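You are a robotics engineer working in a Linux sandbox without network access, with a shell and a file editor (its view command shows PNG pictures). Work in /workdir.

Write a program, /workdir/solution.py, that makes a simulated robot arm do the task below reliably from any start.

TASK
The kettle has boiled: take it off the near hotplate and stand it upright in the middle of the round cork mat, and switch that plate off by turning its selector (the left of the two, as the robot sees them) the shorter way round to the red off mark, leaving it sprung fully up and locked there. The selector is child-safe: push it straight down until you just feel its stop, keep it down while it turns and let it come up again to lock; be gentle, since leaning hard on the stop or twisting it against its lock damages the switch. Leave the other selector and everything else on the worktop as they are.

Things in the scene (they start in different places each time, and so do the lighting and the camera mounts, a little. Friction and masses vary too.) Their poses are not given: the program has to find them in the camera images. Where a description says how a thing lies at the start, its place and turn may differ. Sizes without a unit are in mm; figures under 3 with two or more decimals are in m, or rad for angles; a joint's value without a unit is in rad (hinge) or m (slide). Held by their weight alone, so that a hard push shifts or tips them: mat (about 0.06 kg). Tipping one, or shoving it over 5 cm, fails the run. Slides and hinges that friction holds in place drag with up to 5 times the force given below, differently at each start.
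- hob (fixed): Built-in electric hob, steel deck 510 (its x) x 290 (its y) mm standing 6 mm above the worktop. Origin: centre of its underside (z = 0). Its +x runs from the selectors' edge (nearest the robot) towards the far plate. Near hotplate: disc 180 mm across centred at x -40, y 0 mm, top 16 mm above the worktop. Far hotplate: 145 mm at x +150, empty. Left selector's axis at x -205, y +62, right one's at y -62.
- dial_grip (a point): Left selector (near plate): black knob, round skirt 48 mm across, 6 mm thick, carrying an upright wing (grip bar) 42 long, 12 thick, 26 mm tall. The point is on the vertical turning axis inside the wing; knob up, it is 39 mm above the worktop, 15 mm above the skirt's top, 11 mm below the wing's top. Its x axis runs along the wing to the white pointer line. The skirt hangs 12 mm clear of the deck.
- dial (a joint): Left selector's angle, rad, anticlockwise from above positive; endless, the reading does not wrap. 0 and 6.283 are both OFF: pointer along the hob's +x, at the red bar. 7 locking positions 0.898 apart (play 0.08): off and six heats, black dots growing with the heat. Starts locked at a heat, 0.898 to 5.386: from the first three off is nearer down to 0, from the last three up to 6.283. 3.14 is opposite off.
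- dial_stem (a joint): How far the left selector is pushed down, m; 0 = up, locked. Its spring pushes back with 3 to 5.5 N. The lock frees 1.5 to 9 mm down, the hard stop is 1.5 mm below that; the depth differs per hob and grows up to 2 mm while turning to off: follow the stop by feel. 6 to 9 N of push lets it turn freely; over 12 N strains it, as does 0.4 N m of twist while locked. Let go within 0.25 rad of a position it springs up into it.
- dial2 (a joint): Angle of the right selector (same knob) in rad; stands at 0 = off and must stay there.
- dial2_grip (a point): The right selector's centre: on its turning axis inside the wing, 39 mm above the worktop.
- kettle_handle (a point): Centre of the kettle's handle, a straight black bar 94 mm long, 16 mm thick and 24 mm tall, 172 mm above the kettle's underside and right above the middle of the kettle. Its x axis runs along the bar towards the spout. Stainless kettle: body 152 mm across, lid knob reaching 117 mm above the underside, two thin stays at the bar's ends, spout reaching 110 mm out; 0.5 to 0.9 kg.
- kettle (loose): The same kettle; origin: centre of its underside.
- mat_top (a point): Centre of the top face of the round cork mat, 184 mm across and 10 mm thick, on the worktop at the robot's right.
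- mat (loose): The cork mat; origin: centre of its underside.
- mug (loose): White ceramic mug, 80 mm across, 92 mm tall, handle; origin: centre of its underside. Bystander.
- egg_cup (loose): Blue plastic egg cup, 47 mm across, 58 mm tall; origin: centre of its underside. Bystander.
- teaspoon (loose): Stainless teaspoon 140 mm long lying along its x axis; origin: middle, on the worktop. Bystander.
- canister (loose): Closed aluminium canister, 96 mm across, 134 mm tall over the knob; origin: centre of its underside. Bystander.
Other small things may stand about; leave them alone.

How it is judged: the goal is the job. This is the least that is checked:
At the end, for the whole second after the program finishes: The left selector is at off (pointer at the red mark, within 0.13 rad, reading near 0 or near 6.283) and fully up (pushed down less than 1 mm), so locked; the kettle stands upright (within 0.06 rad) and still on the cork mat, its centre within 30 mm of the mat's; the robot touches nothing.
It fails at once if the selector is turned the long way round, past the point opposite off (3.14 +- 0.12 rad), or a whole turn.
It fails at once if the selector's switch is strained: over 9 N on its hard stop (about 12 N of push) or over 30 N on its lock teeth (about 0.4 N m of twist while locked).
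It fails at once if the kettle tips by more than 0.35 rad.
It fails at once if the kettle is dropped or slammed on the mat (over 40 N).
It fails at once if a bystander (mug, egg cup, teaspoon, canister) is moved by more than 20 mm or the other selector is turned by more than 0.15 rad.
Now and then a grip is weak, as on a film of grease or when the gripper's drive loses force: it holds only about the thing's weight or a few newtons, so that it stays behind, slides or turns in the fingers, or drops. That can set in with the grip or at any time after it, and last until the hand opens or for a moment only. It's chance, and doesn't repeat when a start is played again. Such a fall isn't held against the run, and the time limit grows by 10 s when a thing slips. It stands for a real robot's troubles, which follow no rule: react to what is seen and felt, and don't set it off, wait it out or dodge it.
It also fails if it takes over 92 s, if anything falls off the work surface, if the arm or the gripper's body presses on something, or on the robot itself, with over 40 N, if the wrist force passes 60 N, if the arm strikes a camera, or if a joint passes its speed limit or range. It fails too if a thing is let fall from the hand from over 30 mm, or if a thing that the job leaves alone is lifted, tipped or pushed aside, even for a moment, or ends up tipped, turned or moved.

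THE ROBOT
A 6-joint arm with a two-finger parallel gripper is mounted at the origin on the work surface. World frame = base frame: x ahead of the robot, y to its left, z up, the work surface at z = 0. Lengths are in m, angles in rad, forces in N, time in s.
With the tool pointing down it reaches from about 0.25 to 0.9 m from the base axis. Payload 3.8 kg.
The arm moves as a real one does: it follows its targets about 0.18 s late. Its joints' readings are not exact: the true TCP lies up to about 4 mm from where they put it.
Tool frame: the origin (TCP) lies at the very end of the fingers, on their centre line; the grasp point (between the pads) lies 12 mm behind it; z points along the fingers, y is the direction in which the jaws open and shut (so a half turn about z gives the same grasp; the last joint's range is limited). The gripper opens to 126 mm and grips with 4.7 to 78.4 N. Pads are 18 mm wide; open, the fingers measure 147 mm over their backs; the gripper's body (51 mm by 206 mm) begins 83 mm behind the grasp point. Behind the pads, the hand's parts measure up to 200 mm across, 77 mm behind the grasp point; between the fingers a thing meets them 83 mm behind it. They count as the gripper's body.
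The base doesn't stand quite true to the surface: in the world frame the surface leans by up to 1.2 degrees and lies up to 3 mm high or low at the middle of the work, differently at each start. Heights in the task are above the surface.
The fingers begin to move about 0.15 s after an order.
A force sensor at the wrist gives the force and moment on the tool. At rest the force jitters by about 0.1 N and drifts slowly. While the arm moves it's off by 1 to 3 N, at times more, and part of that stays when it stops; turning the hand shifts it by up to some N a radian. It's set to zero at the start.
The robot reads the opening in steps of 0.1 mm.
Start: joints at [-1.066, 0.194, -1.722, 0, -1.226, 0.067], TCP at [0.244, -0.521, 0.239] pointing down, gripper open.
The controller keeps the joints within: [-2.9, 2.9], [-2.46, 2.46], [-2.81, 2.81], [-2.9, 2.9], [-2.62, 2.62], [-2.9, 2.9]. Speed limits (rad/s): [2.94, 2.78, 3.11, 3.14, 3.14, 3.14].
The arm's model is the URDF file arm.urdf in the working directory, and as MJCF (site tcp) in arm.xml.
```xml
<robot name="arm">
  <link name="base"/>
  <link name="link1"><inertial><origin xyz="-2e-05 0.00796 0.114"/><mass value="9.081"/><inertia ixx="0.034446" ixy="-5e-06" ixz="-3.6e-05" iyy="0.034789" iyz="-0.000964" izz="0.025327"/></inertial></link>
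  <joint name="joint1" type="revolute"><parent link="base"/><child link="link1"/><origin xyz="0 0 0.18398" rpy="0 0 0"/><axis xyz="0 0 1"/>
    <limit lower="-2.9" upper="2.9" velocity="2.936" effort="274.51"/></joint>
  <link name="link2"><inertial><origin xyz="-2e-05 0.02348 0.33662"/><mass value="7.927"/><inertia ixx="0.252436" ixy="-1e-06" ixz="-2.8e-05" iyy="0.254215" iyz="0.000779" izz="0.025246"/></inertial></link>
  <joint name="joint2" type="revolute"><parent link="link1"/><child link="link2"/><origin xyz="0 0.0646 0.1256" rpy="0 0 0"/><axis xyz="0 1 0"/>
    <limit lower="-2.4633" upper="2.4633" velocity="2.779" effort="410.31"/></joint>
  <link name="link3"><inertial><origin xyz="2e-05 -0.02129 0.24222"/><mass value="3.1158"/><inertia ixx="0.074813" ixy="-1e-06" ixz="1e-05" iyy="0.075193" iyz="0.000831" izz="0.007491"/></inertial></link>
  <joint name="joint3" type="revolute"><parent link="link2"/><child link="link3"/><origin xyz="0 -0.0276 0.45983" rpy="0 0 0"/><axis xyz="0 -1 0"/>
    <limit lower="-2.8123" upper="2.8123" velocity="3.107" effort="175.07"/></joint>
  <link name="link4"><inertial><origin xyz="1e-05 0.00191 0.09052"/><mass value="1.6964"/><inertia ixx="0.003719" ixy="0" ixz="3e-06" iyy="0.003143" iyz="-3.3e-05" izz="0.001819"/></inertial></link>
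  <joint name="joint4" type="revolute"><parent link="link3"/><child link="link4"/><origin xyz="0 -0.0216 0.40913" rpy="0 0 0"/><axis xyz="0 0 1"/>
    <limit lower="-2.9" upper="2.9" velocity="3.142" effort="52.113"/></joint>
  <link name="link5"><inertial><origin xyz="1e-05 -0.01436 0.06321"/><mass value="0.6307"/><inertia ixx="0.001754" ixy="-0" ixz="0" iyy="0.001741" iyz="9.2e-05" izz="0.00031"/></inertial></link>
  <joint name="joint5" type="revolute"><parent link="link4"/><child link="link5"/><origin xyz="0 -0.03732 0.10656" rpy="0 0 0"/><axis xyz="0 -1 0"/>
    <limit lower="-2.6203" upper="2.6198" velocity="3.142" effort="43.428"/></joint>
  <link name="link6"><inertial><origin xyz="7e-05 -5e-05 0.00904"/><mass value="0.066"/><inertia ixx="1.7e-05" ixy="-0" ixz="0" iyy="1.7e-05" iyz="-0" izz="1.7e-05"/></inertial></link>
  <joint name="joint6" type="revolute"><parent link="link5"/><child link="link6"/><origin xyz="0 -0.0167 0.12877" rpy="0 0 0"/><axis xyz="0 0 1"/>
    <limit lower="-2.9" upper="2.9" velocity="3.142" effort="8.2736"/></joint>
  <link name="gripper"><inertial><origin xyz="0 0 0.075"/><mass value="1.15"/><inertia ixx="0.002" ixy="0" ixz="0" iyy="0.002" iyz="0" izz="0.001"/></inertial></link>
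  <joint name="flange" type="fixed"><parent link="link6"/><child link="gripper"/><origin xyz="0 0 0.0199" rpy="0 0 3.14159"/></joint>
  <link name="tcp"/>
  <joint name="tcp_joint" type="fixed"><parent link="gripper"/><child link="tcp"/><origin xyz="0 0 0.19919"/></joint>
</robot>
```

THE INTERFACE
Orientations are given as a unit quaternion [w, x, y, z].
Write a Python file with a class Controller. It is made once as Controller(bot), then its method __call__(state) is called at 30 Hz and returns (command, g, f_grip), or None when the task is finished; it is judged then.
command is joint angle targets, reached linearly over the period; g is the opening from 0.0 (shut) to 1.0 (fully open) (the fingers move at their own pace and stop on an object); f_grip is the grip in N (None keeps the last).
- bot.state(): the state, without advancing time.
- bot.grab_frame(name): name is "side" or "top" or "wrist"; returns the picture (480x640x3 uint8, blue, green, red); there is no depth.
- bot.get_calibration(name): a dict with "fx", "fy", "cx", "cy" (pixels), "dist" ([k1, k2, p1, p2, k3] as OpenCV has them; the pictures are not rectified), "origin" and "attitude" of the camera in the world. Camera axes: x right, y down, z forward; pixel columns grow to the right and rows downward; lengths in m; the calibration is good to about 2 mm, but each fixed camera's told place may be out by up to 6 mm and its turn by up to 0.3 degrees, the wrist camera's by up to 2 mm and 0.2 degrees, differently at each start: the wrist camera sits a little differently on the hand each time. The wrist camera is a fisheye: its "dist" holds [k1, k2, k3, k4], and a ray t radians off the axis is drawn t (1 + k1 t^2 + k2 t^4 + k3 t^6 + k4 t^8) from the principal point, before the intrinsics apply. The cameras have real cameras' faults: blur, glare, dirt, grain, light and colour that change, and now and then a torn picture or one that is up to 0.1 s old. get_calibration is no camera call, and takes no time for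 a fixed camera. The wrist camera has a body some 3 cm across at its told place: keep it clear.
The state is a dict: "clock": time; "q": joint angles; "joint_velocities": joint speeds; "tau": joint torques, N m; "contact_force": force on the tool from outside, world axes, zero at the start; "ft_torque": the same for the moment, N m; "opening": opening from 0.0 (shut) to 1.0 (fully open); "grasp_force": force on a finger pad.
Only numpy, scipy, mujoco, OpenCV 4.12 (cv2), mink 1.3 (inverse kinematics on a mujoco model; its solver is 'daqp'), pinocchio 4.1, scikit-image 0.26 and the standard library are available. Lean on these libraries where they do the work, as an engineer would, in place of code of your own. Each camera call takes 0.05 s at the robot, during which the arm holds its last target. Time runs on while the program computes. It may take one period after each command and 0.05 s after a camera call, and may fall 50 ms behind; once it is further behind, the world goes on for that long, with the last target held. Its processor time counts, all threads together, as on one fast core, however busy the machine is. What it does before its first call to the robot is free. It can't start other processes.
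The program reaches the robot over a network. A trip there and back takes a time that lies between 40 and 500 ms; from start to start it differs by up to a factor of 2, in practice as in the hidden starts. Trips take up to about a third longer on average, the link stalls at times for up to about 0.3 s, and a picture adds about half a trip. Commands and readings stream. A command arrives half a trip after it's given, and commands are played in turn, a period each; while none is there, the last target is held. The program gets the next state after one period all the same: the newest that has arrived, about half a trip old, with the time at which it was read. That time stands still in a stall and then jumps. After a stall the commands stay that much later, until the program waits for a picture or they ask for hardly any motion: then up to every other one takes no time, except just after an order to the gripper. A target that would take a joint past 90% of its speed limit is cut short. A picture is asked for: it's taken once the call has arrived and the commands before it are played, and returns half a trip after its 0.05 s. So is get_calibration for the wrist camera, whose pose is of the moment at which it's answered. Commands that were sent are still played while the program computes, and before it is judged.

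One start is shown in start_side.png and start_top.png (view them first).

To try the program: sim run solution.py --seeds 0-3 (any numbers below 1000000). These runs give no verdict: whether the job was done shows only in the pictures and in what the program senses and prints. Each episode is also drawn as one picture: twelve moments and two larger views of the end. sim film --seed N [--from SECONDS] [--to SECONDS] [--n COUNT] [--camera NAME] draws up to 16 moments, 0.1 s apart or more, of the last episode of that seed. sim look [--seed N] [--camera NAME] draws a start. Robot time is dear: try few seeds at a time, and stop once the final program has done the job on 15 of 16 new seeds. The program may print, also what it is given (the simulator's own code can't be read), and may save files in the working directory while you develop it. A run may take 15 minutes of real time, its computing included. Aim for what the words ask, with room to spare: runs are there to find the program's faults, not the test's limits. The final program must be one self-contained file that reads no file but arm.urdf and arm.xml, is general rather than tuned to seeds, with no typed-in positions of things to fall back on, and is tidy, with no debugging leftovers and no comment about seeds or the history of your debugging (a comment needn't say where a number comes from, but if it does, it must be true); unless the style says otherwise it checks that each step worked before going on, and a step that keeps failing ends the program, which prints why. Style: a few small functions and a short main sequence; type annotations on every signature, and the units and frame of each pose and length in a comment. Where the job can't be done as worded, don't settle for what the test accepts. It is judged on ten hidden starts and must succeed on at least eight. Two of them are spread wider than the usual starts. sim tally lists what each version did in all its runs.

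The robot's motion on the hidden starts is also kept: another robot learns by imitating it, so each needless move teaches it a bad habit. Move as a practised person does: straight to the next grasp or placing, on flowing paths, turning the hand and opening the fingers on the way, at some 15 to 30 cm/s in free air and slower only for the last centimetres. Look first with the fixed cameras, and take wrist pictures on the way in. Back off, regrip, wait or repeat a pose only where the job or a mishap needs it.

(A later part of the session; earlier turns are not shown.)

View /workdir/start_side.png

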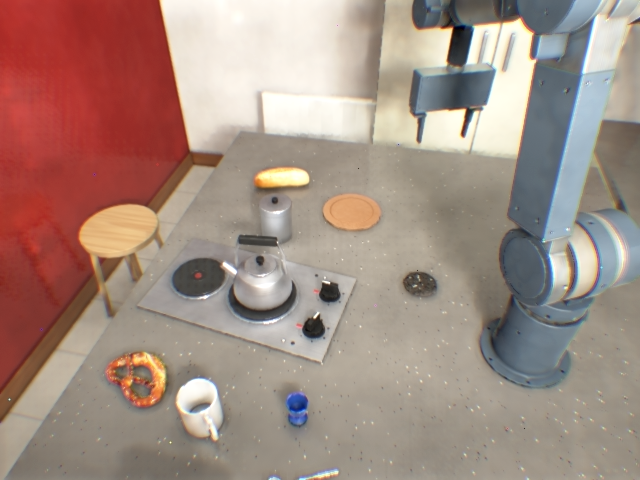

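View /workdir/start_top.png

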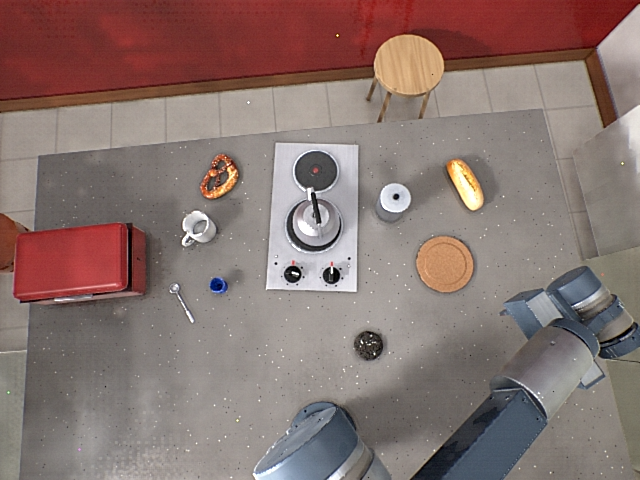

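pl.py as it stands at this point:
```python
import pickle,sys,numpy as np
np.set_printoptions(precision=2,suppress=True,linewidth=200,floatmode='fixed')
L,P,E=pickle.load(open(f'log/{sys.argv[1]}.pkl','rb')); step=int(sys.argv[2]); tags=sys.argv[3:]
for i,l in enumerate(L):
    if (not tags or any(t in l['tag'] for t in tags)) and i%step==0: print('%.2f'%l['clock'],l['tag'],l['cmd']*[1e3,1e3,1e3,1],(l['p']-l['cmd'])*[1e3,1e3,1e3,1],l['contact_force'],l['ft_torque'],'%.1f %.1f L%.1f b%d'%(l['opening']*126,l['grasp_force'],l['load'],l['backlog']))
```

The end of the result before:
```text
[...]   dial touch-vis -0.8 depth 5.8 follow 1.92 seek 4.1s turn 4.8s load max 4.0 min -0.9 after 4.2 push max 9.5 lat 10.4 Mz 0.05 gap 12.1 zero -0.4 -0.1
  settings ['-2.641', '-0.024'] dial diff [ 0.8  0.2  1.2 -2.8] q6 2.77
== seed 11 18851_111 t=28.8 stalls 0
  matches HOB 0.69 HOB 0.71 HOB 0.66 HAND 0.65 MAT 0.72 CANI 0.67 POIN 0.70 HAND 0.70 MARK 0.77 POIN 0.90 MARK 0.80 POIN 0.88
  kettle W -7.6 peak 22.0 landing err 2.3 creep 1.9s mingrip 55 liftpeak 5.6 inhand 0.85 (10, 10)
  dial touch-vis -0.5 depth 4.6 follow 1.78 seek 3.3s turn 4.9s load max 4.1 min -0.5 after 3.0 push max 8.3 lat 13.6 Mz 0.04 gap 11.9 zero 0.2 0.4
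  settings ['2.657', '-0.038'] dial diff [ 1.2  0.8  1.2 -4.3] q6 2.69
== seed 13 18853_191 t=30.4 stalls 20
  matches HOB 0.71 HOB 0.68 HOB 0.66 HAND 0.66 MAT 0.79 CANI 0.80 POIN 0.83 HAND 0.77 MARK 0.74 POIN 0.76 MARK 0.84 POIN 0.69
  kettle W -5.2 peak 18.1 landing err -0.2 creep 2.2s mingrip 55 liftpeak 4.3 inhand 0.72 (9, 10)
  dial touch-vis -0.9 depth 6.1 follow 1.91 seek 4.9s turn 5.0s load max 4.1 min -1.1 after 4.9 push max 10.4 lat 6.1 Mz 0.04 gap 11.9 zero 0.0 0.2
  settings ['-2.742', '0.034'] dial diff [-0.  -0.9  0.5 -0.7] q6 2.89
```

```bash
cd /workdir; python pl.py 18850_5 3 | awk '$1>16.5' | cut -c1-170; python pl.py 18853_191 2 | awk '$1>27.5' | cut -c1-170;  python pl.py 18850_5 1 | awk '$1>5.3&&$1<7.2' | cut -c1-170
```

```text
16.59 push_dial/move [481.22  71.39  30.55   2.55] [-0.30 -0.05  9.41  0.00] [-0.44 -2.36 -0.93] [-0.06 -0.00  0.01] 22.1 0.0 L0.0 b0
16.69 push_dial/creep [481.22  71.39  30.15   2.55] [-0.49 -0.07  4.84  0.00] [-0.68 -2.01 -0.44] [-0.08  0.01  0.01] 22.1 0.0 L0.0 b0
16.79 push_dial/creep [481.22  71.39  29.75   2.55] [0.12 0.06 2.81 0.00] [ 0.17 -2.50 -0.87] [-0.07 -0.01  0.02] 22.1 0.0 L0.0 b0
16.89 push_dial/creep [481.22  71.39  29.35   2.55] [0.22 0.09 1.95 0.00] [ 0.61 -2.69 -0.01] [-0.10 -0.02  0.02] 22.1 0.0 L0.0 b0
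16.99 push_dial/creep [481.22  71.39  28.95   2.55] [0.28 0.10 1.83 0.00] [ 0.27 -2.83  0.02] [-0.09 -0.01  0.02] 22.1 0.0 L0.0 b0
17.08 push_dial/creep [481.22  71.39  28.55   2.55] [0.31 0.11 1.87 0.00] [ 0.29 -2.43  0.54] [-0.08 -0.02  0.02] 22.1 0.0 L0.0 b0
17.19 push_dial/creep [481.22  71.39  28.15   2.55] [0.24 0.09 1.75 0.00] [ 0.18 -2.38  0.07] [-0.09 -0.01  0.01] 22.1 0.0 L0.0 b0
17.29 push_dial/creep [481.22  71.39  27.75   2.55] [0.14 0.07 1.63 0.00] [ 0.10 -2.76 -0.11] [-0.09 -0.02  0.02] 22.1 0.0 L0.0 b0
17.39 push_dial/creep [481.22  71.39  27.35   2.55] [0.07 0.06 1.56 0.00] [ 0.25 -2.54  1.28] [ 0.02 -0.02  0.01] 22.1 0.7 L0.0 b0
17.49 push_dial [481.22  71.39  27.23   2.55] [0.15 0.07 1.37 0.00] [-0.48 -2.99  2.75] [-0.04  0.10  0.01] 22.1 1.5 L0.2 b0
17.59 push_dial [481.22  71.39  27.11   2.55] [0.18 0.08 1.14 0.00] [-0.90 -2.77  2.51] [-0.08  0.15  0.02] 22.1 1.6 L-0.1 b0
17.69 push_dial [481.22  71.39  26.99   2.55] [0.23 0.09 0.87 0.00] [-1.23 -3.01  2.57] [-0.13  0.17  0.03] 21.9 1.6 L-0.2 b0
17.79 push_dial [481.22  71.39  26.87   2.55] [0.76 0.23 0.75 0.00] [ 1.03 -0.38  3.21] [ 0.37 -0.23  0.01] 17.2 1.6 L0.1 b0
17.89 push_dial [481.22  71.39  26.75   2.55] [0.66 0.15 0.65 0.00] [ 3.34 -4.64  2.83] [-0.56 -0.81  0.02] 11.9 8.4 L0.5 b0
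17.99 push_dial [481.22  71.39  26.63   2.55] [0.64 0.15 0.71 0.00] [ 4.20 -4.54  3.20] [-0.52 -0.95  0.00] 11.9 8.4 L0.2 b0
18.09 push_dial [481.22  71.39  26.51   2.55] [0.68 0.16 0.70 0.00] [ 2.78 -5.06  3.36] [-0.61 -0.68  0.02] 11.9 8.5 L0.4 b0
18.19 push_dial [481.22  71.39  26.39   2.55] [0.65 0.15 0.69 0.00] [ 3.94 -4.67  3.15] [-0.49 -0.92  0.00] 11.9 8.5 L0.2 b0
18.29 push_dial [481.22  71.39  26.27   2.55] [0.62 0.15 0.71 0.00] [ 4.95 -4.22  3.09] [-0.40 -1.10  0.01] 11.9 8.5 L0.2 b0
18.39 push_dial [481.22  71.39  26.15   2.55] [0.63 0.15 0.65 0.00] [ 4.30 -4.73  3.51] [-0.44 -1.00  0.02] 11.9 8.6 L0.3 b0
18.49 push_dial [481.22  71.39  26.03   2.55] [0.61 0.15 0.51 0.00] [ 5.48 -4.14  3.53] [-0.35 -1.22  0.02] 11.9 8.5 L0.3 b0
18.59 push_dial [481.22  71.39  25.91   2.55] [0.60 0.15 0.52 0.00] [ 5.24 -4.12  3.78] [-0.36 -1.19  0.02] 11.9 8.5 L0.5 b0
18.69 push_dial [481.22  71.39  25.79   2.55] [0.61 0.15 0.54 0.00] [ 5.01 -4.13  3.46] [-0.35 -1.17  0.02] 11.9 8.5 L0.0 b0
18.79 push_dial [481.22  71.39  25.67   2.55] [0.61 0.15 0.55 0.00] [ 5.08 -4.14  3.48] [-0.34 -1.14  0.02] 11.9 8.5 L0.2 b0
18.89 push_dial [481.22  71.39  25.55   2.55] [0.61 0.15 0.56 0.00] [ 5.13 -4.11  3.58] [-0.34 -1.12  0.01] 11.9 8.5 L0.2 b0
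18.99 push_dial [481.22  71.39  25.43   2.55] [0.62 0.15 0.57 0.00] [ 4.89 -4.39  3.39] [-0.35 -1.11  0.02] 11.9 8.5 L0.2 b0
19.09 push_dial [481.22  71.39  25.31   2.55] [0.62 0.15 0.59 0.00] [ 5.04 -4.40  3.35] [-0.33 -1.13  0.02] 11.9 8.5 L0.1 b0
19.19 push_dial [481.22  71.39  25.19   2.55] [0.62 0.15 0.60 0.00] [ 4.85 -3.96  3.47] [-0.33 -1.09  0.03] 11.9 8.5 L0.2 b0
19.29 push_dial [481.22  71.39  25.07   2.55] [0.61 0.15 0.61 0.00] [ 4.90 -4.07  3.35] [-0.30 -1.12  0.02] 11.9 8.5 L0.1 b0
19.39 push_dial [481.22  71.39  24.95   2.55] [0.62 0.15 0.62 0.00] [ 4.91 -3.78  3.50] [-0.30 -1.12  0.01] 11.9 8.5 L-0.1 b0
19.49 push_dial [481.22  71.39  24.83   2.55] [0.62 0.15 0.63 0.00] [ 5.12 -4.06  3.47] [-0.29 -1.09  0.00] 11.9 8.5 L0.0 b0
19.59 push_dial [481.22  71.39  24.71   2.55] [0.62 0.15 0.64 0.00] [ 5.09 -3.57  3.53] [-0.26 -1.11  0.01] 11.9 8.5 L0.1 b0
19.69 push_dial [481.22  71.39  24.59   2.55] [0.62 0.15 0.66 0.00] [ 5.26 -3.63  3.80] [-0.25 -1.13  0.00] 11.9 8.5 L0.2 b0
19.79 push_dial [481.22  71.39  24.47   2.55] [0.59 0.15 0.60 0.00] [ 5.87 -3.13  4.21] [-0.19 -1.33  0.01] 11.9 8.5 L0.3 b0
19.89 push_dial [481.22  71.39  24.43   2.55] [0.59 0.15 0.49 0.00] [ 6.11 -3.28  5.54] [-0.19 -1.35  0.01] 11.9 8.6 L1.5 b0
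19.99 push_dial [481.22  71.39  24.43   2.55] [0.60 0.15 0.43 0.00] [ 6.16 -3.40  6.30] [-0.21 -1.31  0.02] 11.9 8.7 L2.3 b0
20.09 turn_dial [481.22  71.39  24.43   2.53] [0.61 0.15 0.36 0.02] [ 5.84 -3.42  7.24] [-0.23 -1.27  0.02] 11.9 8.8 L3.2 b0
20.19 turn_dial [481.22  71.39  24.43   2.48] [0.62 0.15 0.33 0.07] [ 5.87 -3.52  7.75] [-0.25 -1.25  0.02] 11.9 8.8 L3.8 b0
20.29 turn_dial [481.22  71.39  24.43   2.41] [0.62 0.15 0.32 0.14] [ 5.70 -3.66  7.66] [-0.27 -1.24  0.02] 11.9 8.8 L3.9 b0
20.39 turn_dial [481.22  71.39  24.43   2.34] [0.62 0.15 0.31 0.19] [ 5.77 -3.78  7.93] [-0.26 -1.24  0.02] 11.9 8.8 L3.9 b0
20.49 turn_dial [481.22  71.39  24.43   2.26] [0.61 0.15 0.31 0.24] [ 5.16 -3.99  7.08] [-0.30 -1.25  0.02] 11.9 8.8 L3.3 b0
20.59 turn_dial [481.22  71.39  24.43   2.17] [0.61 0.14 0.30 0.26] [ 6.07 -4.01  6.80] [-0.33 -1.24  0.01] 11.9 8.8 L3.3 b0
20.69 turn_dial [481.22  71.39  24.43   2.09] [0.59 0.14 0.29 0.28] [ 5.89 -4.23  6.70] [-0.38 -1.26  0.01] 11.9 8.8 L2.8 b0
20.79 turn_dial [481.22  71.39  24.43   2.00] [0.58 0.13 0.27 0.29] [ 5.30 -4.90  6.59] [-0.41 -1.26  0.02] 11.9 8.7 L2.5 b0
20.89 turn_dial [481.22  71.39  24.43   1.91] [0.57 0.13 0.25 0.30] [ 5.43 -5.12  5.77] [-0.46 -1.27  0.02] 11.9 8.7 L2.4 b0
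20.99 turn_dial [481.22  71.39  24.43   1.82] [0.55 0.12 0.23 0.30] [ 5.22 -5.32  5.76] [-0.49 -1.29  0.03] 11.9 8.7 L1.8 b0
21.08 turn_dial [481.22  71.39  24.41   1.73] [0.54 0.12 0.24 0.31] [ 5.58 -5.32  5.08] [-0.50 -1.31  0.02] 11.9 8.6 L1.4 b0
21.19 turn_dial [481.22  71.39  24.34   1.64] [0.52 0.12 0.28 0.31] [ 5.72 -4.79  4.99] [-0.51 -1.32  0.03] 11.9 8.6 L1.1 b0
21.29 turn_dial [481.22  71.39  24.27   1.55] [0.50 0.11 0.33 0.31] [ 5.01 -3.96  3.68] [-0.50 -1.31  0.02] 11.9 8.6 L0.4 b0
21.39 turn_dial [481.22  71.39  24.20   1.49] [0.49 0.11 0.37 0.28] [ 4.88 -4.59  3.78] [-0.54 -1.34  0.03] 11.9 8.6 L0.4 b0
21.49 turn_dial [481.22  71.39  24.13   1.44] [0.47 0.11 0.40 0.25] [ 4.72 -4.49  3.47] [-0.52 -1.36  0.02] 11.9 8.6 L-0.4 b0
21.59 turn_dial [481.22  71.39  24.06   1.40] [0.45 0.10 0.41 0.20] [ 5.34 -4.36  3.52] [-0.50 -1.42  0.02] 11.9 8.6 L-0.4 b0
21.69 turn_dial [481.22  71.39  23.99   1.36] [0.43 0.10 0.43 0.16] [ 5.00 -4.13  4.28] [-0.49 -1.46  0.01] 11.9 8.7 L-0.1 b0
21.79 turn_dial [481.22  71.39  23.92   1.33] [0.45 0.10 0.40 0.14] [ 4.05 -3.87  3.96] [-0.53 -1.15  0.01] 11.9 8.7 L0.3 b0
21.89 turn_dial [481.22  71.39  23.85   1.30] [0.44 0.10 0.41 0.12] [ 4.36 -4.81  3.69] [-0.50 -1.21  0.00] 11.9 8.7 L0.0 b0
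21.99 turn_dial [481.22  71.39  23.78   1.27] [0.43 0.10 0.42 0.11] [ 4.54 -4.19  4.13] [-0.45 -1.27  0.02] 11.9 8.7 L0.3 b0
22.09 turn_dial [481.22  71.39  23.71   1.24] [0.41 0.10 0.45 0.10] [ 4.86 -4.07  4.06] [-0.42 -1.35  0.03] 11.9 8.8 L0.2 b0
22.19 turn_dial [481.22  71.39  23.64   1.21] [0.43 0.10 0.45 0.10] [ 4.10 -3.63  3.81] [-0.45 -1.10  0.02] 11.9 8.7 L-0.2 b0
22.29 turn_dial [481.22  71.39  23.57   1.18] [0.43 0.10 0.43 0.10] [ 3.63 -3.90  4.27] [-0.43 -1.06  0.02] 11.9 8.8 L0.2 b0
22.39 turn_dial [481.22  71.39  23.50   1.16] [0.41 0.10 0.45 0.10] [ 3.83 -3.56  4.22] [-0.42 -1.14  0.01] 11.9 8.8 L0.4 b0
22.49 turn_dial [481.22  71.39  23.43   1.13] [0.40 0.10 0.48 0.10] [ 3.96 -3.70  4.31] [-0.39 -1.19  0.03] 11.9 8.9 L0.5 b0
22.59 turn_dial [481.22  71.39  23.36   1.10] [0.39 0.09 0.50 0.10] [ 4.11 -3.65  4.89] [-0.36 -1.26  0.03] 11.9 8.9 L0.6 b0
22.69 turn_dial [481.22  71.39  23.29   1.05] [0.38 0.09 0.46 0.12] [ 4.30 -3.66  5.59] [-0.38 -1.27  0.02] 11.9 9.0 L1.1 b0
22.79 turn_dial [481.22  71.39  23.29   0.98] [0.39 0.09 0.36 0.16] [ 4.02 -3.28  6.40] [-0.36 -1.12  0.01] 11.9 9.1 L2.4 b0
22.89 turn_dial [481.22  71.39  23.29   0.91] [0.38 0.09 0.31 0.20] [ 3.99 -2.88  6.78] [-0.35 -1.08  0.03] 11.9 9.1 L2.5 b0
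22.99 turn_dial [481.22  71.39  23.29   0.83] [0.37 0.09 0.26 0.24] [ 2.95 -3.32  6.80] [-0.31 -1.03  0.03] 11.9 9.1 L2.7 b0
23.09 turn_dial [481.22  71.39  23.29   0.74] [0.37 0.09 0.22 0.27] [ 3.13 -3.10  6.46] [-0.26 -1.03  0.03] 11.9 9.0 L2.6 b0
23.19 turn_dial [481.22  71.39  23.29   0.66] [0.36 0.09 0.19 0.28] [ 2.16 -2.21  5.71] [-0.16 -0.99  0.03] 11.9 9.0 L2.1 b0
23.29 turn_dial [481.22  71.39  23.29   0.57] [0.34 0.10 0.17 0.29] [ 3.36 -1.54  5.58] [-0.07 -1.00  0.01] 11.9 8.9 L1.7 b0
23.39 turn_dial [481.22  71.39  23.22   0.48] [0.33 0.09 0.21 0.30] [ 3.01 -1.39  4.70] [ 0.02 -0.97  0.01] 11.9 8.8 L0.8 b0
23.49 turn_dial [481.22  71.39  23.15   0.39] [0.32 0.10 0.26 0.31] [ 3.20 -0.19  4.49] [ 0.13 -0.97  0.03] 11.9 8.8 L0.7 b0
23.59 turn_dial [481.22  71.39  23.08   0.32] [0.30 0.10 0.31 0.29] [ 4.15 -0.34  4.48] [ 0.23 -0.94  0.03] 11.9 8.7 L0.1 b0
23.69 turn_dial [481.22  71.39  23.01   0.26] [0.29 0.10 0.35 0.26] [ 1.82 -0.24  4.65] [ 0.35 -0.93  0.03] 11.9 8.7 L0.1 b0
23.79 turn_dial [481.22  71.39  22.94   0.22] [0.27 0.10 0.37 0.21] [3.77 1.37 4.53] [ 0.50 -0.99  0.01] 11.9 8.5 L0.4 b0
23.89 turn_dial [481.22  71.39  22.87   0.18] [0.26 0.10 0.39 0.18] [3.68 1.49 3.87] [ 0.60 -1.04  0.02] 11.9 8.7 L0.1 b0
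23.99 turn_dial [481.22  71.39  22.80   0.15] [0.28 0.11 0.40 0.15] [2.87 1.51 4.29] [ 0.64 -0.85  0.02] 11.9 8.5 L-0.1 b0
24.09 turn_dial [481.22  71.39  22.73   0.12] [0.28 0.11 0.38 0.13] [2.40 1.91 4.42] [ 0.68 -0.76  0.01] 11.9 8.4 L-0.1 b0
24.19 turn_dial [481.22  71.39  22.66   0.08] [0.27 0.11 0.40 0.12] [2.63 2.15 4.88] [ 0.78 -0.84  0.02] 11.9 8.4 L0.7 b0
24.28 turn_dial [481.22  71.39  22.59   0.03] [0.26 0.12 0.44 0.14] [3.33 2.76 5.11] [ 0.84 -0.89 -0.01] 11.9 8.5 L0.9 b0
24.39 turn_dial [481.22  71.39  22.52  -0.03] [0.25 0.11 0.47 0.16] [2.79 2.96 5.32] [ 0.89 -0.93  0.01] 11.9 8.6 L1.4 b0
24.49 turn_dial [481.22  71.39  22.47  -0.08] [0.30 0.13 0.44 0.18] [1.11 2.78 6.06] [ 0.85 -0.53  0.02] 11.9 9.0 L1.7 b0
24.58 turn_dial [481.22  71.39  22.47  -0.12] [0.29 0.13 0.39 0.17] [1.94 3.15 7.14] [ 0.93 -0.63  0.01] 11.9 9.1 L2.7 b0
24.69 turn_dial [481.22  71.39  22.47  -0.14] [0.28 0.13 0.35 0.13] [1.50 3.95 6.78] [ 1.03 -0.67  0.01] 11.9 9.1 L2.8 b0
24.79 turn_dial [481.22  71.39  22.47  -0.14] [0.28 0.13 0.33 0.08] [1.69 3.77 7.25] [ 1.11 -0.71  0.01] 11.9 9.1 L2.6 b0
24.89 turn_dial [481.22  71.39  22.47  -0.14] [0.28 0.13 0.32 0.04] [2.10 4.44 6.70] [ 1.15 -0.73  0.02] 11.9 9.1 L2.5 b0
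24.99 wait [481.22  71.39  22.47  -0.14] [0.28 0.13 0.32 0.02] [2.39 3.88 6.97] [ 1.18 -0.75  0.02] 11.9 9.1 L2.7 b0
25.09 wait [481.22  71.39  22.47  -0.14] [0.28 0.13 0.32 0.01] [2.45 4.55 6.63] [ 1.19 -0.74  0.01] 11.9 9.1 L2.6 b0
25.19 move [481.22  71.39  22.48  -0.14] [0.28 0.13 0.32 0.00] [2.48 4.54 6.67] [ 1.20 -0.74  0.02] 11.9 9.1 L2.6 b0
25.29 move [481.22  71.39  22.68  -0.14] [0.25 0.09 0.11 0.00] [ 1.38 -0.22  8.24] [ 0.12 -0.51  0.03] 12.3 4.5 L3.0 b0
25.39 move [481.22  71.39  23.66  -0.14] [-0.50 -0.14 -1.21  0.00] [-0.19 -5.34 11.86] [-1.02 -0.21  0.01] 20.3 6.0 L6.4 b0
25.49 move [481.22  71.39  25.81  -0.14] [-0.65 -0.17 -3.43 -0.00] [-0.52 -5.23 11.87] [-1.07 -0.07  0.01] 21.7 5.9 L7.5 b0
25.59 move [481.22  71.39  29.15  -0.14] [-0.65 -0.17 -6.77 -0.00] [-0.79 -4.97 12.15] [-0.95 -0.06  0.01] 21.9 6.0 L7.6 b0
25.68 move [481.22  71.39  34.52  -0.14] [ -0.65  -0.17 -12.15  -0.00] [-0.92 -5.08 11.70] [-0.98 -0.04 -0.00] 21.9 5.9 L7.5 b0
25.79 move [481.01  71.42  43.31  -0.14] [ -0.44  -0.20 -20.93  -0.00] [-0.86 -5.27 11.90] [-0.99 -0.04 -0.00] 21.9 5.9 L7.7 b0
25.89 move [479.33  71.66  55.09  -0.14] [  0.41  -0.58 -32.25  -0.00] [0.46 0.33 4.80] [ 0.14 -0.31 -0.00] 21.9 2.5 L4.1 b0
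25.99 move [475.32  72.23  66.76  -0.14] [  2.01  -1.70 -40.83  -0.00] [-2.31 -0.26 -0.52] [0.01 0.08 0.01] 22.1 0.0 L-1.5 b0
26.09 move [470.52  72.91  74.83  -0.14] [  4.69  -2.87 -41.31  -0.00] [-1.13 -0.88 -0.14] [-0.03  0.00  0.00] 22.1 0.0 L-1.7 b0
26.19 move [467.34  73.36  78.56  -0.14] [  7.24  -3.30 -33.13  -0.00] [-2.21 -0.62 -1.21] [-0.01  0.05  0.01] 22.1 0.0 L-0.8 b0
26.29 move [466.42  73.49  79.50  -0.14] [  8.37  -2.18 -19.98  -0.00] [-1.26 -0.11 -0.10] [-0.01  0.02 -0.00] 22.1 0.0 L3.1 b0
26.39 sight_dial/look/wait [466.37  73.50  79.55  -0.14] [ 8.08 -0.49 -7.69 -0.00] [-0.95 -1.06  0.79] [-0.00  0.07  0.02] 22.1 0.0 L5.9 b0
26.49 sight_dial/look/wait [466.37  73.50  79.55  -0.14] [7.47 0.92 0.08 0.00] [-1.01  0.15  1.13] [0.01 0.02 0.02] 22.1 0.0 L8.0 b0
26.59 sight_dial/look/wait [466.37  73.50  79.55  -0.14] [4.10 0.90 1.50 0.00] [-1.90 -0.47  0.36] [-0.00  0.07  0.02] 22.1 0.0 L7.8 b0
27.56 turn_dial [463.20  94.13  18.44   2.89] [-0.14 -0.21  0.21 -0.26] [5.14 0.67 7.49] [ 0.22 -0.75  0.02] 11.9 9.2 L2.1 b0
27.62 turn_dial [463.20  94.13  18.44   2.94] [-0.15 -0.21  0.19 -0.28] [5.46 0.61 7.52] [ 0.22 -0.80  0.03] 11.9 9.1 L2.2 b0
27.69 turn_dial [463.20  94.13  18.44   3.00] [-0.16 -0.21  0.17 -0.28] [5.87 0.47 7.07] [ 0.22 -0.86  0.01] 11.9 9.0 L2.1 b0
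27.76 turn_dial [463.20  94.13  18.44   3.04] [-0.12 -0.20  0.13 -0.28] [3.57 1.07 7.29] [ 0.06 -0.44  0.03] 11.9 9.3 L2.1 b0
27.82 turn_dial [463.20  94.13  18.44   3.08] [-0.13 -0.21  0.11 -0.26] [ 4.60 -0.42  7.53] [ 0.08 -0.45  0.00] 11.9 9.3 L2.1 b0
27.89 turn_dial [463.20  94.13  18.44   3.11] [-0.13 -0.21  0.10 -0.24] [4.71 0.56 7.15] [ 0.07 -0.49  0.01] 11.9 9.2 L2.2 b0
27.96 turn_dial [463.20  94.13  18.44   3.14] [-0.13 -0.21  0.10 -0.21] [4.34 0.42 7.28] [ 0.04 -0.54  0.02] 11.9 9.3 L2.0 b0
28.02 turn_dial [463.20  94.13  18.44   3.15] [-0.14 -0.21  0.09 -0.18] [3.95 0.76 7.02] [ 0.03 -0.55  0.02] 11.9 9.3 L2.1 b0
28.08 turn_dial [463.20  94.13  18.44   3.16] [-0.14 -0.21  0.09 -0.15] [4.24 0.09 6.81] [ 0.01 -0.55  0.01] 11.9 9.3 L1.7 b0
28.16 turn_dial [463.20  94.13  18.44   3.16] [-0.14 -0.21  0.09 -0.10] [ 3.57 -0.14  6.95] [-0.00 -0.56  0.02] 11.9 9.3 L1.6 b0
28.23 turn_dial [463.20  94.13  18.44   3.16] [-0.14 -0.21  0.09 -0.07] [ 4.50 -0.30  7.19] [-0.02 -0.54 -0.01] 11.9 9.2 L1.7 b0
28.29 turn_dial [463.20  94.13  18.44   3.16] [-0.14 -0.21  0.09 -0.04] [ 4.03 -0.22  7.08] [-0.03 -0.54  0.01] 11.9 9.2 L1.9 b0
28.35 turn_dial [463.20  94.13  18.44   3.16] [-0.14 -0.21  0.09 -0.02] [ 3.90 -0.37  7.05] [-0.03 -0.54  0.01] 11.9 9.2 L1.9 b0
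28.42 wait [463.20  94.13  18.44   3.16] [-0.14 -0.21  0.09 -0.01] [ 4.04 -0.34  6.95] [-0.02 -0.54  0.01] 11.9 9.2 L1.7 b0
28.49 wait [463.20  94.13  18.44   3.16] [-0.14 -0.21  0.09 -0.01] [ 3.85 -0.04  7.09] [-0.04 -0.54  0.00] 11.9 9.2 L1.8 b0
28.56 wait [463.20  94.13  18.44   3.16] [-0.14 -0.21  0.09 -0.00] [3.70 0.25 7.26] [-0.05 -0.56  0.02] 11.9 9.2 L1.9 b0
28.62 move [463.20  94.13  18.46   3.16] [-0.14 -0.21  0.06 -0.00] [ 4.15 -0.04  7.24] [-0.04 -0.56  0.01] 11.9 9.2 L2.1 b0
28.69 move [463.20  94.13  18.65   3.16] [-0.14 -0.22 -0.12 -0.00] [ 3.93 -0.05  7.30] [-0.03 -0.55  0.01] 11.9 9.2 L2.1 b0
28.76 move [463.20  94.13  19.18   3.16] [-0.37 -0.29 -0.75 -0.00] [ 1.86 -1.63  9.10] [-0.34 -0.12 -0.00] 18.2 4.4 L3.1 b0
28.82 move [463.20  94.13  20.21   3.16] [-0.61 -0.36 -1.89 -0.00] [ 2.32 -1.77 10.27] [-0.44 -0.22  0.01] 21.0 5.1 L4.5 b0
28.89 move [463.20  94.13  21.77   3.16] [-0.66 -0.38 -3.48 -0.00] [ 2.04 -2.14 10.13] [-0.43 -0.14  0.00] 21.7 5.1 L4.9 b0
28.96 move [463.20  94.13  23.84   3.16] [-0.66 -0.38 -5.55 -0.00] [ 1.88 -1.86 10.36] [-0.43 -0.12  0.01] 21.8 5.1 L5.0 b0
29.02 move [463.20  94.13  26.60   3.16] [-0.66 -0.38 -8.31 -0.00] [ 1.96 -1.79 10.22] [-0.42 -0.10  0.00] 21.9 5.1 L5.0 b0
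29.09 move [463.20  94.13  30.49   3.16] [ -0.66  -0.38 -12.19  -0.00] [ 1.97 -1.87 10.14] [-0.41 -0.11  0.00] 21.9 5.1 L4.9 b0
29.16 move [463.22  94.13  35.95   3.16] [ -0.68  -0.38 -17.66  -0.00] [ 2.03 -1.83 10.10] [-0.42 -0.11  0.01] 21.9 5.1 L4.9 b0
29.23 move [463.51  94.13  43.06   3.16] [ -0.97  -0.38 -24.77  -0.00] [ 2.00 -1.79 10.20] [-0.42 -0.10  0.01] 21.9 5.1 L4.9 b0
29.29 move [464.57  94.16  51.33   3.16] [ -2.56  -0.53 -32.61  -0.00] [3.14 0.26 3.70] [ 0.12 -0.31  0.00] 21.9 2.3 L1.7 b0
29.36 move [466.75  94.20  59.73   3.16] [ -6.30  -1.03 -39.35  -0.00] [2.26 0.74 2.42] [ 0.14 -0.19 -0.00] 22.1 1.9 L-1.6 b0
29.43 move [469.84  94.27  67.07   3.16] [-10.59  -1.44 -43.19  -0.00] [4.01 1.45 1.93] [ 0.15 -0.46 -0.01] 22.1 1.2 L-2.5 b0
29.49 move [473.14  94.33  72.55   3.16] [-15.53  -1.98 -43.42  -0.00] [ 0.72  0.09 -0.29] [-0.00  0.02  0.00] 22.1 0.0 L-2.2 b0
29.56 move [475.85  94.39  76.00   3.16] [-18.53  -2.12 -39.60  -0.00] [ 0.75 -0.52 -0.85] [-0.01  0.05  0.01] 22.1 0.0 L-2.2 b0
29.62 move [477.47  94.42  77.73   3.16] [-17.71  -1.44 -32.19   0.00] [ 0.49 -0.27  0.40] [-0.00  0.02 -0.00] 22.1 0.0 L0.0 b0
29.69 move [478.09  94.44  78.35   3.16] [-14.17  -0.25 -23.06   0.00] [1.16 0.16 0.83] [-0.00  0.00  0.02] 22.1 0.0 L2.4 b0
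29.76 move [478.19  94.44  78.45   3.16] [ -9.66   1.08 -14.42   0.00] [1.11 0.75 1.79] [-0.00 -0.01  0.00] 22.1 0.0 L5.0 b0
29.82 sight_dial/look/wait [478.20  94.44  78.45   3.16] [-5.98  1.85 -8.49  0.00] [1.06 0.78 0.85] [ 0.02 -0.02  0.02] 22.1 0.0 L6.4 b0
29.89 sight_dial/look/wait [478.20  94.44  78.45   3.16] [-2.47  1.90 -3.65  0.00] [1.95 0.71 1.08] [ 0.01 -0.05  0.01] 22.1 0.0 L6.9 b0
29.96 sight_dial/look/wait [478.20  94.44  78.45   3.16] [-0.81  1.46 -1.52  0.00] [1.60 0.35 0.88] [ 0.01 -0.03  0.00] 22.1 0.0 L7.3 b0
30.02 sight_dial/look/wait [478.20  94.44  78.45   3.16] [-0.25  0.91 -0.57  0.00] [1.34 0.44 0.39] [-0.01 -0.02  0.01] 22.1 0.0 L7.3 b0
30.37  [478.20  94.44  78.45   3.16] [-0.27 -0.01 -0.03  0.00] [ 1.35  0.45 -0.13] [-0.01 -0.00  0.01] 22.1 0.0 L0.0 b0
5.33 grasp_kettle/move [641.81  -8.17 172.02   0.18] [-2.99 -0.14 25.22 -0.00] [-1.72 -0.61 -0.88] [-0.01  0.07  0.02] 45.0 0.0 L0.0 b0
5.37 grasp_kettle/move [641.81  -8.17 172.00   0.18] [-2.96 -0.14 19.59 -0.00] [-1.75 -0.50 -0.41] [-0.01  0.06  0.01] 45.0 0.0 L0.0 b0
5.40 grasp_kettle/wait [641.81  -8.17 172.00   0.18] [-2.84 -0.13 14.61 -0.00] [-2.10 -0.24 -2.01] [-0.03  0.06  0.02] 45.0 0.0 L0.0 b0
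5.43 grasp_kettle/wait [641.81  -8.17 172.00   0.18] [-2.62 -0.12 10.40 -0.00] [-1.53 -0.86 -1.27] [-0.03  0.05  0.01] 45.0 0.0 L0.0 b0
5.47 grasp_kettle/wait [641.81  -8.17 172.00   0.18] [-2.33 -0.11  7.03 -0.00] [-1.96 -0.34 -0.84] [0.00 0.06 0.03] 45.0 0.0 L0.0 b0
5.50 grasp_kettle/wait [641.81  -8.17 172.00   0.18] [-1.99 -0.09  4.47 -0.00] [-1.92 -0.86 -1.21] [-0.02  0.04  0.02] 45.0 0.0 L0.0 b0
5.53 grasp_kettle/wait [641.81  -8.17 172.00   0.18] [-1.61 -0.07  2.66 -0.00] [-1.37 -0.84 -0.85] [-0.03  0.06  0.02] 45.0 0.0 L0.0 b0
5.57 grasp_kettle/wait [641.81  -8.17 172.00   0.18] [-1.22 -0.06  1.51 -0.00] [-1.77 -0.85 -0.49] [-0.02  0.04  0.02] 45.0 0.0 L0.0 b0
5.60 grasp_kettle/wait [641.81  -8.17 172.00   0.18] [-0.84 -0.04  0.88 -0.00] [-1.86 -0.55 -0.46] [0.01 0.06 0.02] 45.0 0.0 L0.0 b0
5.63 grasp_kettle/wait [641.81  -8.17 172.00   0.18] [-0.48 -0.02  0.62 -0.00] [-1.91 -0.35 -0.38] [-0.02  0.06  0.00] 45.0 0.0 L0.0 b0
5.67 grasp_kettle/wait [641.81  -8.17 172.00   0.18] [-0.16 -0.01  0.61 -0.00] [-1.29 -0.61  0.18] [-0.02  0.04  0.02] 45.0 0.0 L0.0 b0
5.70 grasp_kettle/wait [641.81  -8.17 172.00   0.18] [ 0.08  0.01  0.60 -0.00] [-1.64 -0.71 -0.24] [-0.03  0.05  0.02] 44.7 0.0 L0.0 b0
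5.73 grasp_kettle/wait [641.81  -8.17 172.00   0.18] [ 0.24  0.02  0.60 -0.00] [-1.19 -0.88  0.33] [-0.04  0.05  0.01] 41.3 0.0 L0.0 b0
5.77 grasp_kettle/wait [641.81  -8.17 172.00   0.18] [ 0.35  0.02  0.60 -0.00] [-1.39 -0.64 -0.22] [-0.01  0.05  0.02] 35.9 0.0 L0.0 b0
5.80 grasp_kettle/wait [641.81  -8.17 172.00   0.18] [ 0.42  0.02  0.60 -0.00] [-1.54 -0.50 -0.32] [-0.01  0.06  0.02] 29.5 0.0 L0.0 b0
5.83 grasp_kettle/wait [641.81  -8.17 172.00   0.18] [ 0.48  0.03  0.60 -0.00] [-1.49 -0.48 -0.29] [-0.02  0.04  0.01] 22.4 0.0 L0.0 b0
6.12 carry_kettle/move [641.81  -8.17 172.01   0.18] [ 0.55 -0.01  0.58 -0.00] [ 0.74 -2.80  4.01] [-0.40 -0.37 -0.02] 15.6 55.0 L0.0 b0
6.16 carry_kettle/move [641.81  -8.17 172.05   0.18] [ 0.55 -0.01  0.54 -0.00] [ 0.79 -2.73  3.99] [-0.40 -0.38 -0.02] 15.6 55.0 L0.0 b0
6.19 carry_kettle/move [641.81  -8.17 172.15   0.18] [ 0.55 -0.01  0.44 -0.00] [ 0.70 -2.82  3.69] [-0.39 -0.37 -0.02] 15.6 55.0 L0.0 b0
6.22 carry_kettle/move [641.81  -8.17 172.36   0.18] [ 0.55 -0.01  0.23 -0.00] [ 0.65 -2.81  3.76] [-0.39 -0.38 -0.02] 15.6 55.0 L0.0 b0
6.26 carry_kettle/move [641.81  -8.17 172.72   0.18] [ 0.56 -0.01 -0.13 -0.00] [ 0.76 -2.73  3.96] [-0.40 -0.37 -0.01] 15.6 55.0 L0.0 b0
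6.29 carry_kettle/move [641.81  -8.17 173.29   0.18] [ 0.55 -0.01 -0.70 -0.00] [ 0.69 -2.98  3.91] [-0.40 -0.36 -0.03] 15.6 55.0 L0.0 b0
6.33 carry_kettle/move [641.81  -8.17 174.15   0.18] [ 0.57 -0.02 -1.57 -0.00] [-0.75 -3.61  8.05] [-0.48 -0.06 -0.02] 15.6 55.0 L0.0 b0
6.36 carry_kettle/move [641.81  -8.17 175.39   0.18] [ 0.57 -0.02 -2.83 -0.00] [-0.35 -3.08 10.56] [-0.44 -0.12 -0.02] 15.6 55.0 L0.0 b0
6.39 carry_kettle/move [641.81  -8.17 177.11   0.18] [ 0.57 -0.03 -4.56 -0.00] [-0.58 -3.20 11.46] [-0.44 -0.08 -0.02] 15.6 55.0 L0.0 b0
6.42 carry_kettle/move [641.81  -8.17 179.41   0.18] [ 0.58 -0.03 -6.85 -0.00] [-0.65 -3.08 11.12] [-0.44 -0.08 -0.02] 15.6 55.0 L0.0 b0
6.46 carry_kettle/move [641.81  -8.17 182.33   0.18] [ 0.57 -0.03 -9.77 -0.00] [-0.59 -3.11 11.27] [-0.44 -0.08 -0.03] 15.6 55.0 L0.0 b0
6.49 carry_kettle/move [641.81  -8.17 185.90   0.18] [  0.57  -0.02 -13.35  -0.00] [-0.47 -3.00 11.27] [-0.43 -0.08 -0.02] 15.6 55.0 L0.0 b0
6.53 carry_kettle/move [641.81  -8.17 190.13   0.18] [  0.57  -0.02 -17.58  -0.00] [-0.66 -3.00 11.22] [-0.44 -0.08 -0.02] 15.6 55.0 L0.0 b0
6.56 carry_kettle/move [641.81  -8.17 194.97   0.18] [  0.58  -0.02 -22.41  -0.00] [-0.55 -3.18 11.21] [-0.44 -0.08 -0.01] 15.6 55.0 L0.0 b0
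6.59 carry_kettle/move [641.77  -8.22 200.30   0.18] [  0.61   0.02 -27.74  -0.00] [-0.56 -2.90 11.28] [-0.45 -0.09 -0.03] 15.6 55.0 L0.0 b0
6.62 carry_kettle/move [641.65  -8.40 205.97   0.18] [  0.73   0.21 -33.41  -0.00] [-0.79 -3.02 11.42] [-0.44 -0.07 -0.02] 15.6 55.0 L0.0 b0
6.66 carry_kettle/move [641.36  -8.85 211.74   0.18] [  1.03   0.66 -39.18  -0.00] [-0.64 -2.91 11.46] [-0.43 -0.08 -0.01] 15.6 55.0 L0.0 b0
6.69 carry_kettle/move [640.78  -9.73 217.39   0.18] [  1.60   1.53 -44.83  -0.00] [-0.64 -3.01 11.43] [-0.45 -0.09 -0.02] 15.6 55.0 L0.0 b0
6.72 carry_kettle/move [639.81 -11.19 222.67   0.18] [  2.44   3.01 -50.07  -0.00] [ 4.81 -1.70  8.83] [-0.16 -1.12 -0.02] 15.6 55.0 L0.0 b0
6.76 carry_kettle/move [638.37 -13.37 227.38   0.18] [  3.15   5.19 -54.51  -0.00] [ 2.94 -0.30 -0.69] [ 0.09 -1.03 -0.01] 15.6 55.0 L0.0 b0
6.79 carry_kettle/move [636.38 -16.38 231.38   0.18] [  3.44   8.13 -57.77  -0.00] [  0.57  -0.38 -10.26] [ 0.05 -0.74  0.02] 15.6 55.0 L0.0 b0
6.83 carry_kettle/move [633.81 -20.27 234.59   0.18] [  3.95  11.92 -59.17  -0.00] [-0.82 -0.62 -9.37] [-0.01  0.03  0.01] 15.6 55.0 L0.0 b0
6.86 carry_kettle/move [630.67 -25.02 237.04   0.18] [  5.19  16.58 -58.63  -0.00] [-4.19 -0.75 -9.97] [-0.05  0.73  0.02] 15.6 55.0 L0.0 b0
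6.89 carry_kettle/move [627.00 -30.57 238.77   0.18] [  8.07  22.10 -55.91  -0.00] [-4.47 -1.03 -8.63] [-0.06  0.74  0.02] 15.6 55.0 L0.0 b0
6.92 carry_kettle/move [622.88 -36.81 239.90   0.18] [ 12.67  28.36 -51.31   0.00] [-3.61 -0.19 -9.18] [-0.02  0.31  0.02] 15.6 55.0 L0.0 b0
6.96 carry_kettle/move [618.40 -43.59 240.55   0.18] [ 18.44  35.20 -45.20   0.00] [-1.79 -0.72 -8.49] [ 0.01 -0.05  0.00] 15.6 55.0 L0.0 b0
6.99 carry_kettle/move [613.67 -50.74 240.86   0.18] [ 24.54  42.42 -38.19   0.00] [-0.16 -0.64 -7.67] [ 0.02 -0.18  0.01] 15.6 55.0 L0.0 b0
7.03 carry_kettle/move [608.79 -58.12 240.98   0.18] [ 30.36  49.84 -30.91   0.00] [-0.33 -0.72 -7.03] [ 0.01 -0.17  0.00] 15.6 55.0 L0.0 b0
7.06 carry_kettle/move [603.84 -65.61 241.00   0.18] [ 35.63  56.93 -23.95   0.01] [-0.81  1.15 -5.82] [ 0.30 -0.12  0.01] 15.6 55.0 L0.0 b0
7.09 carry_kettle/move [598.88 -73.11 241.00   0.18] [ 40.20  63.14 -17.75   0.01] [-0.86  2.25 -5.44] [ 0.43 -0.16  0.02] 15.6 55.0 L0.0 b0
7.12 carry_kettle/move [593.92 -80.62 241.00   0.18] [ 43.99  68.24 -12.56   0.01] [-0.77  1.81 -5.37] [ 0.36 -0.21  0.01] 15.6 55.0 L0.0 b0
7.16 carry_kettle/move [588.96 -88.13 241.00   0.18] [47.49 72.21 -7.83  0.01] [-0.60  2.45 -6.14] [0.34 0.06 0.02] 15.6 55.0 L0.0 b0
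7.19 carry_kettle/move [583.99 -95.64 241.00   0.18] [50.73 75.10 -3.54  0.01] [-0.82  1.74 -4.62] [0.32 0.04 0.03] 15.6 55.0 L0.0 b0
```

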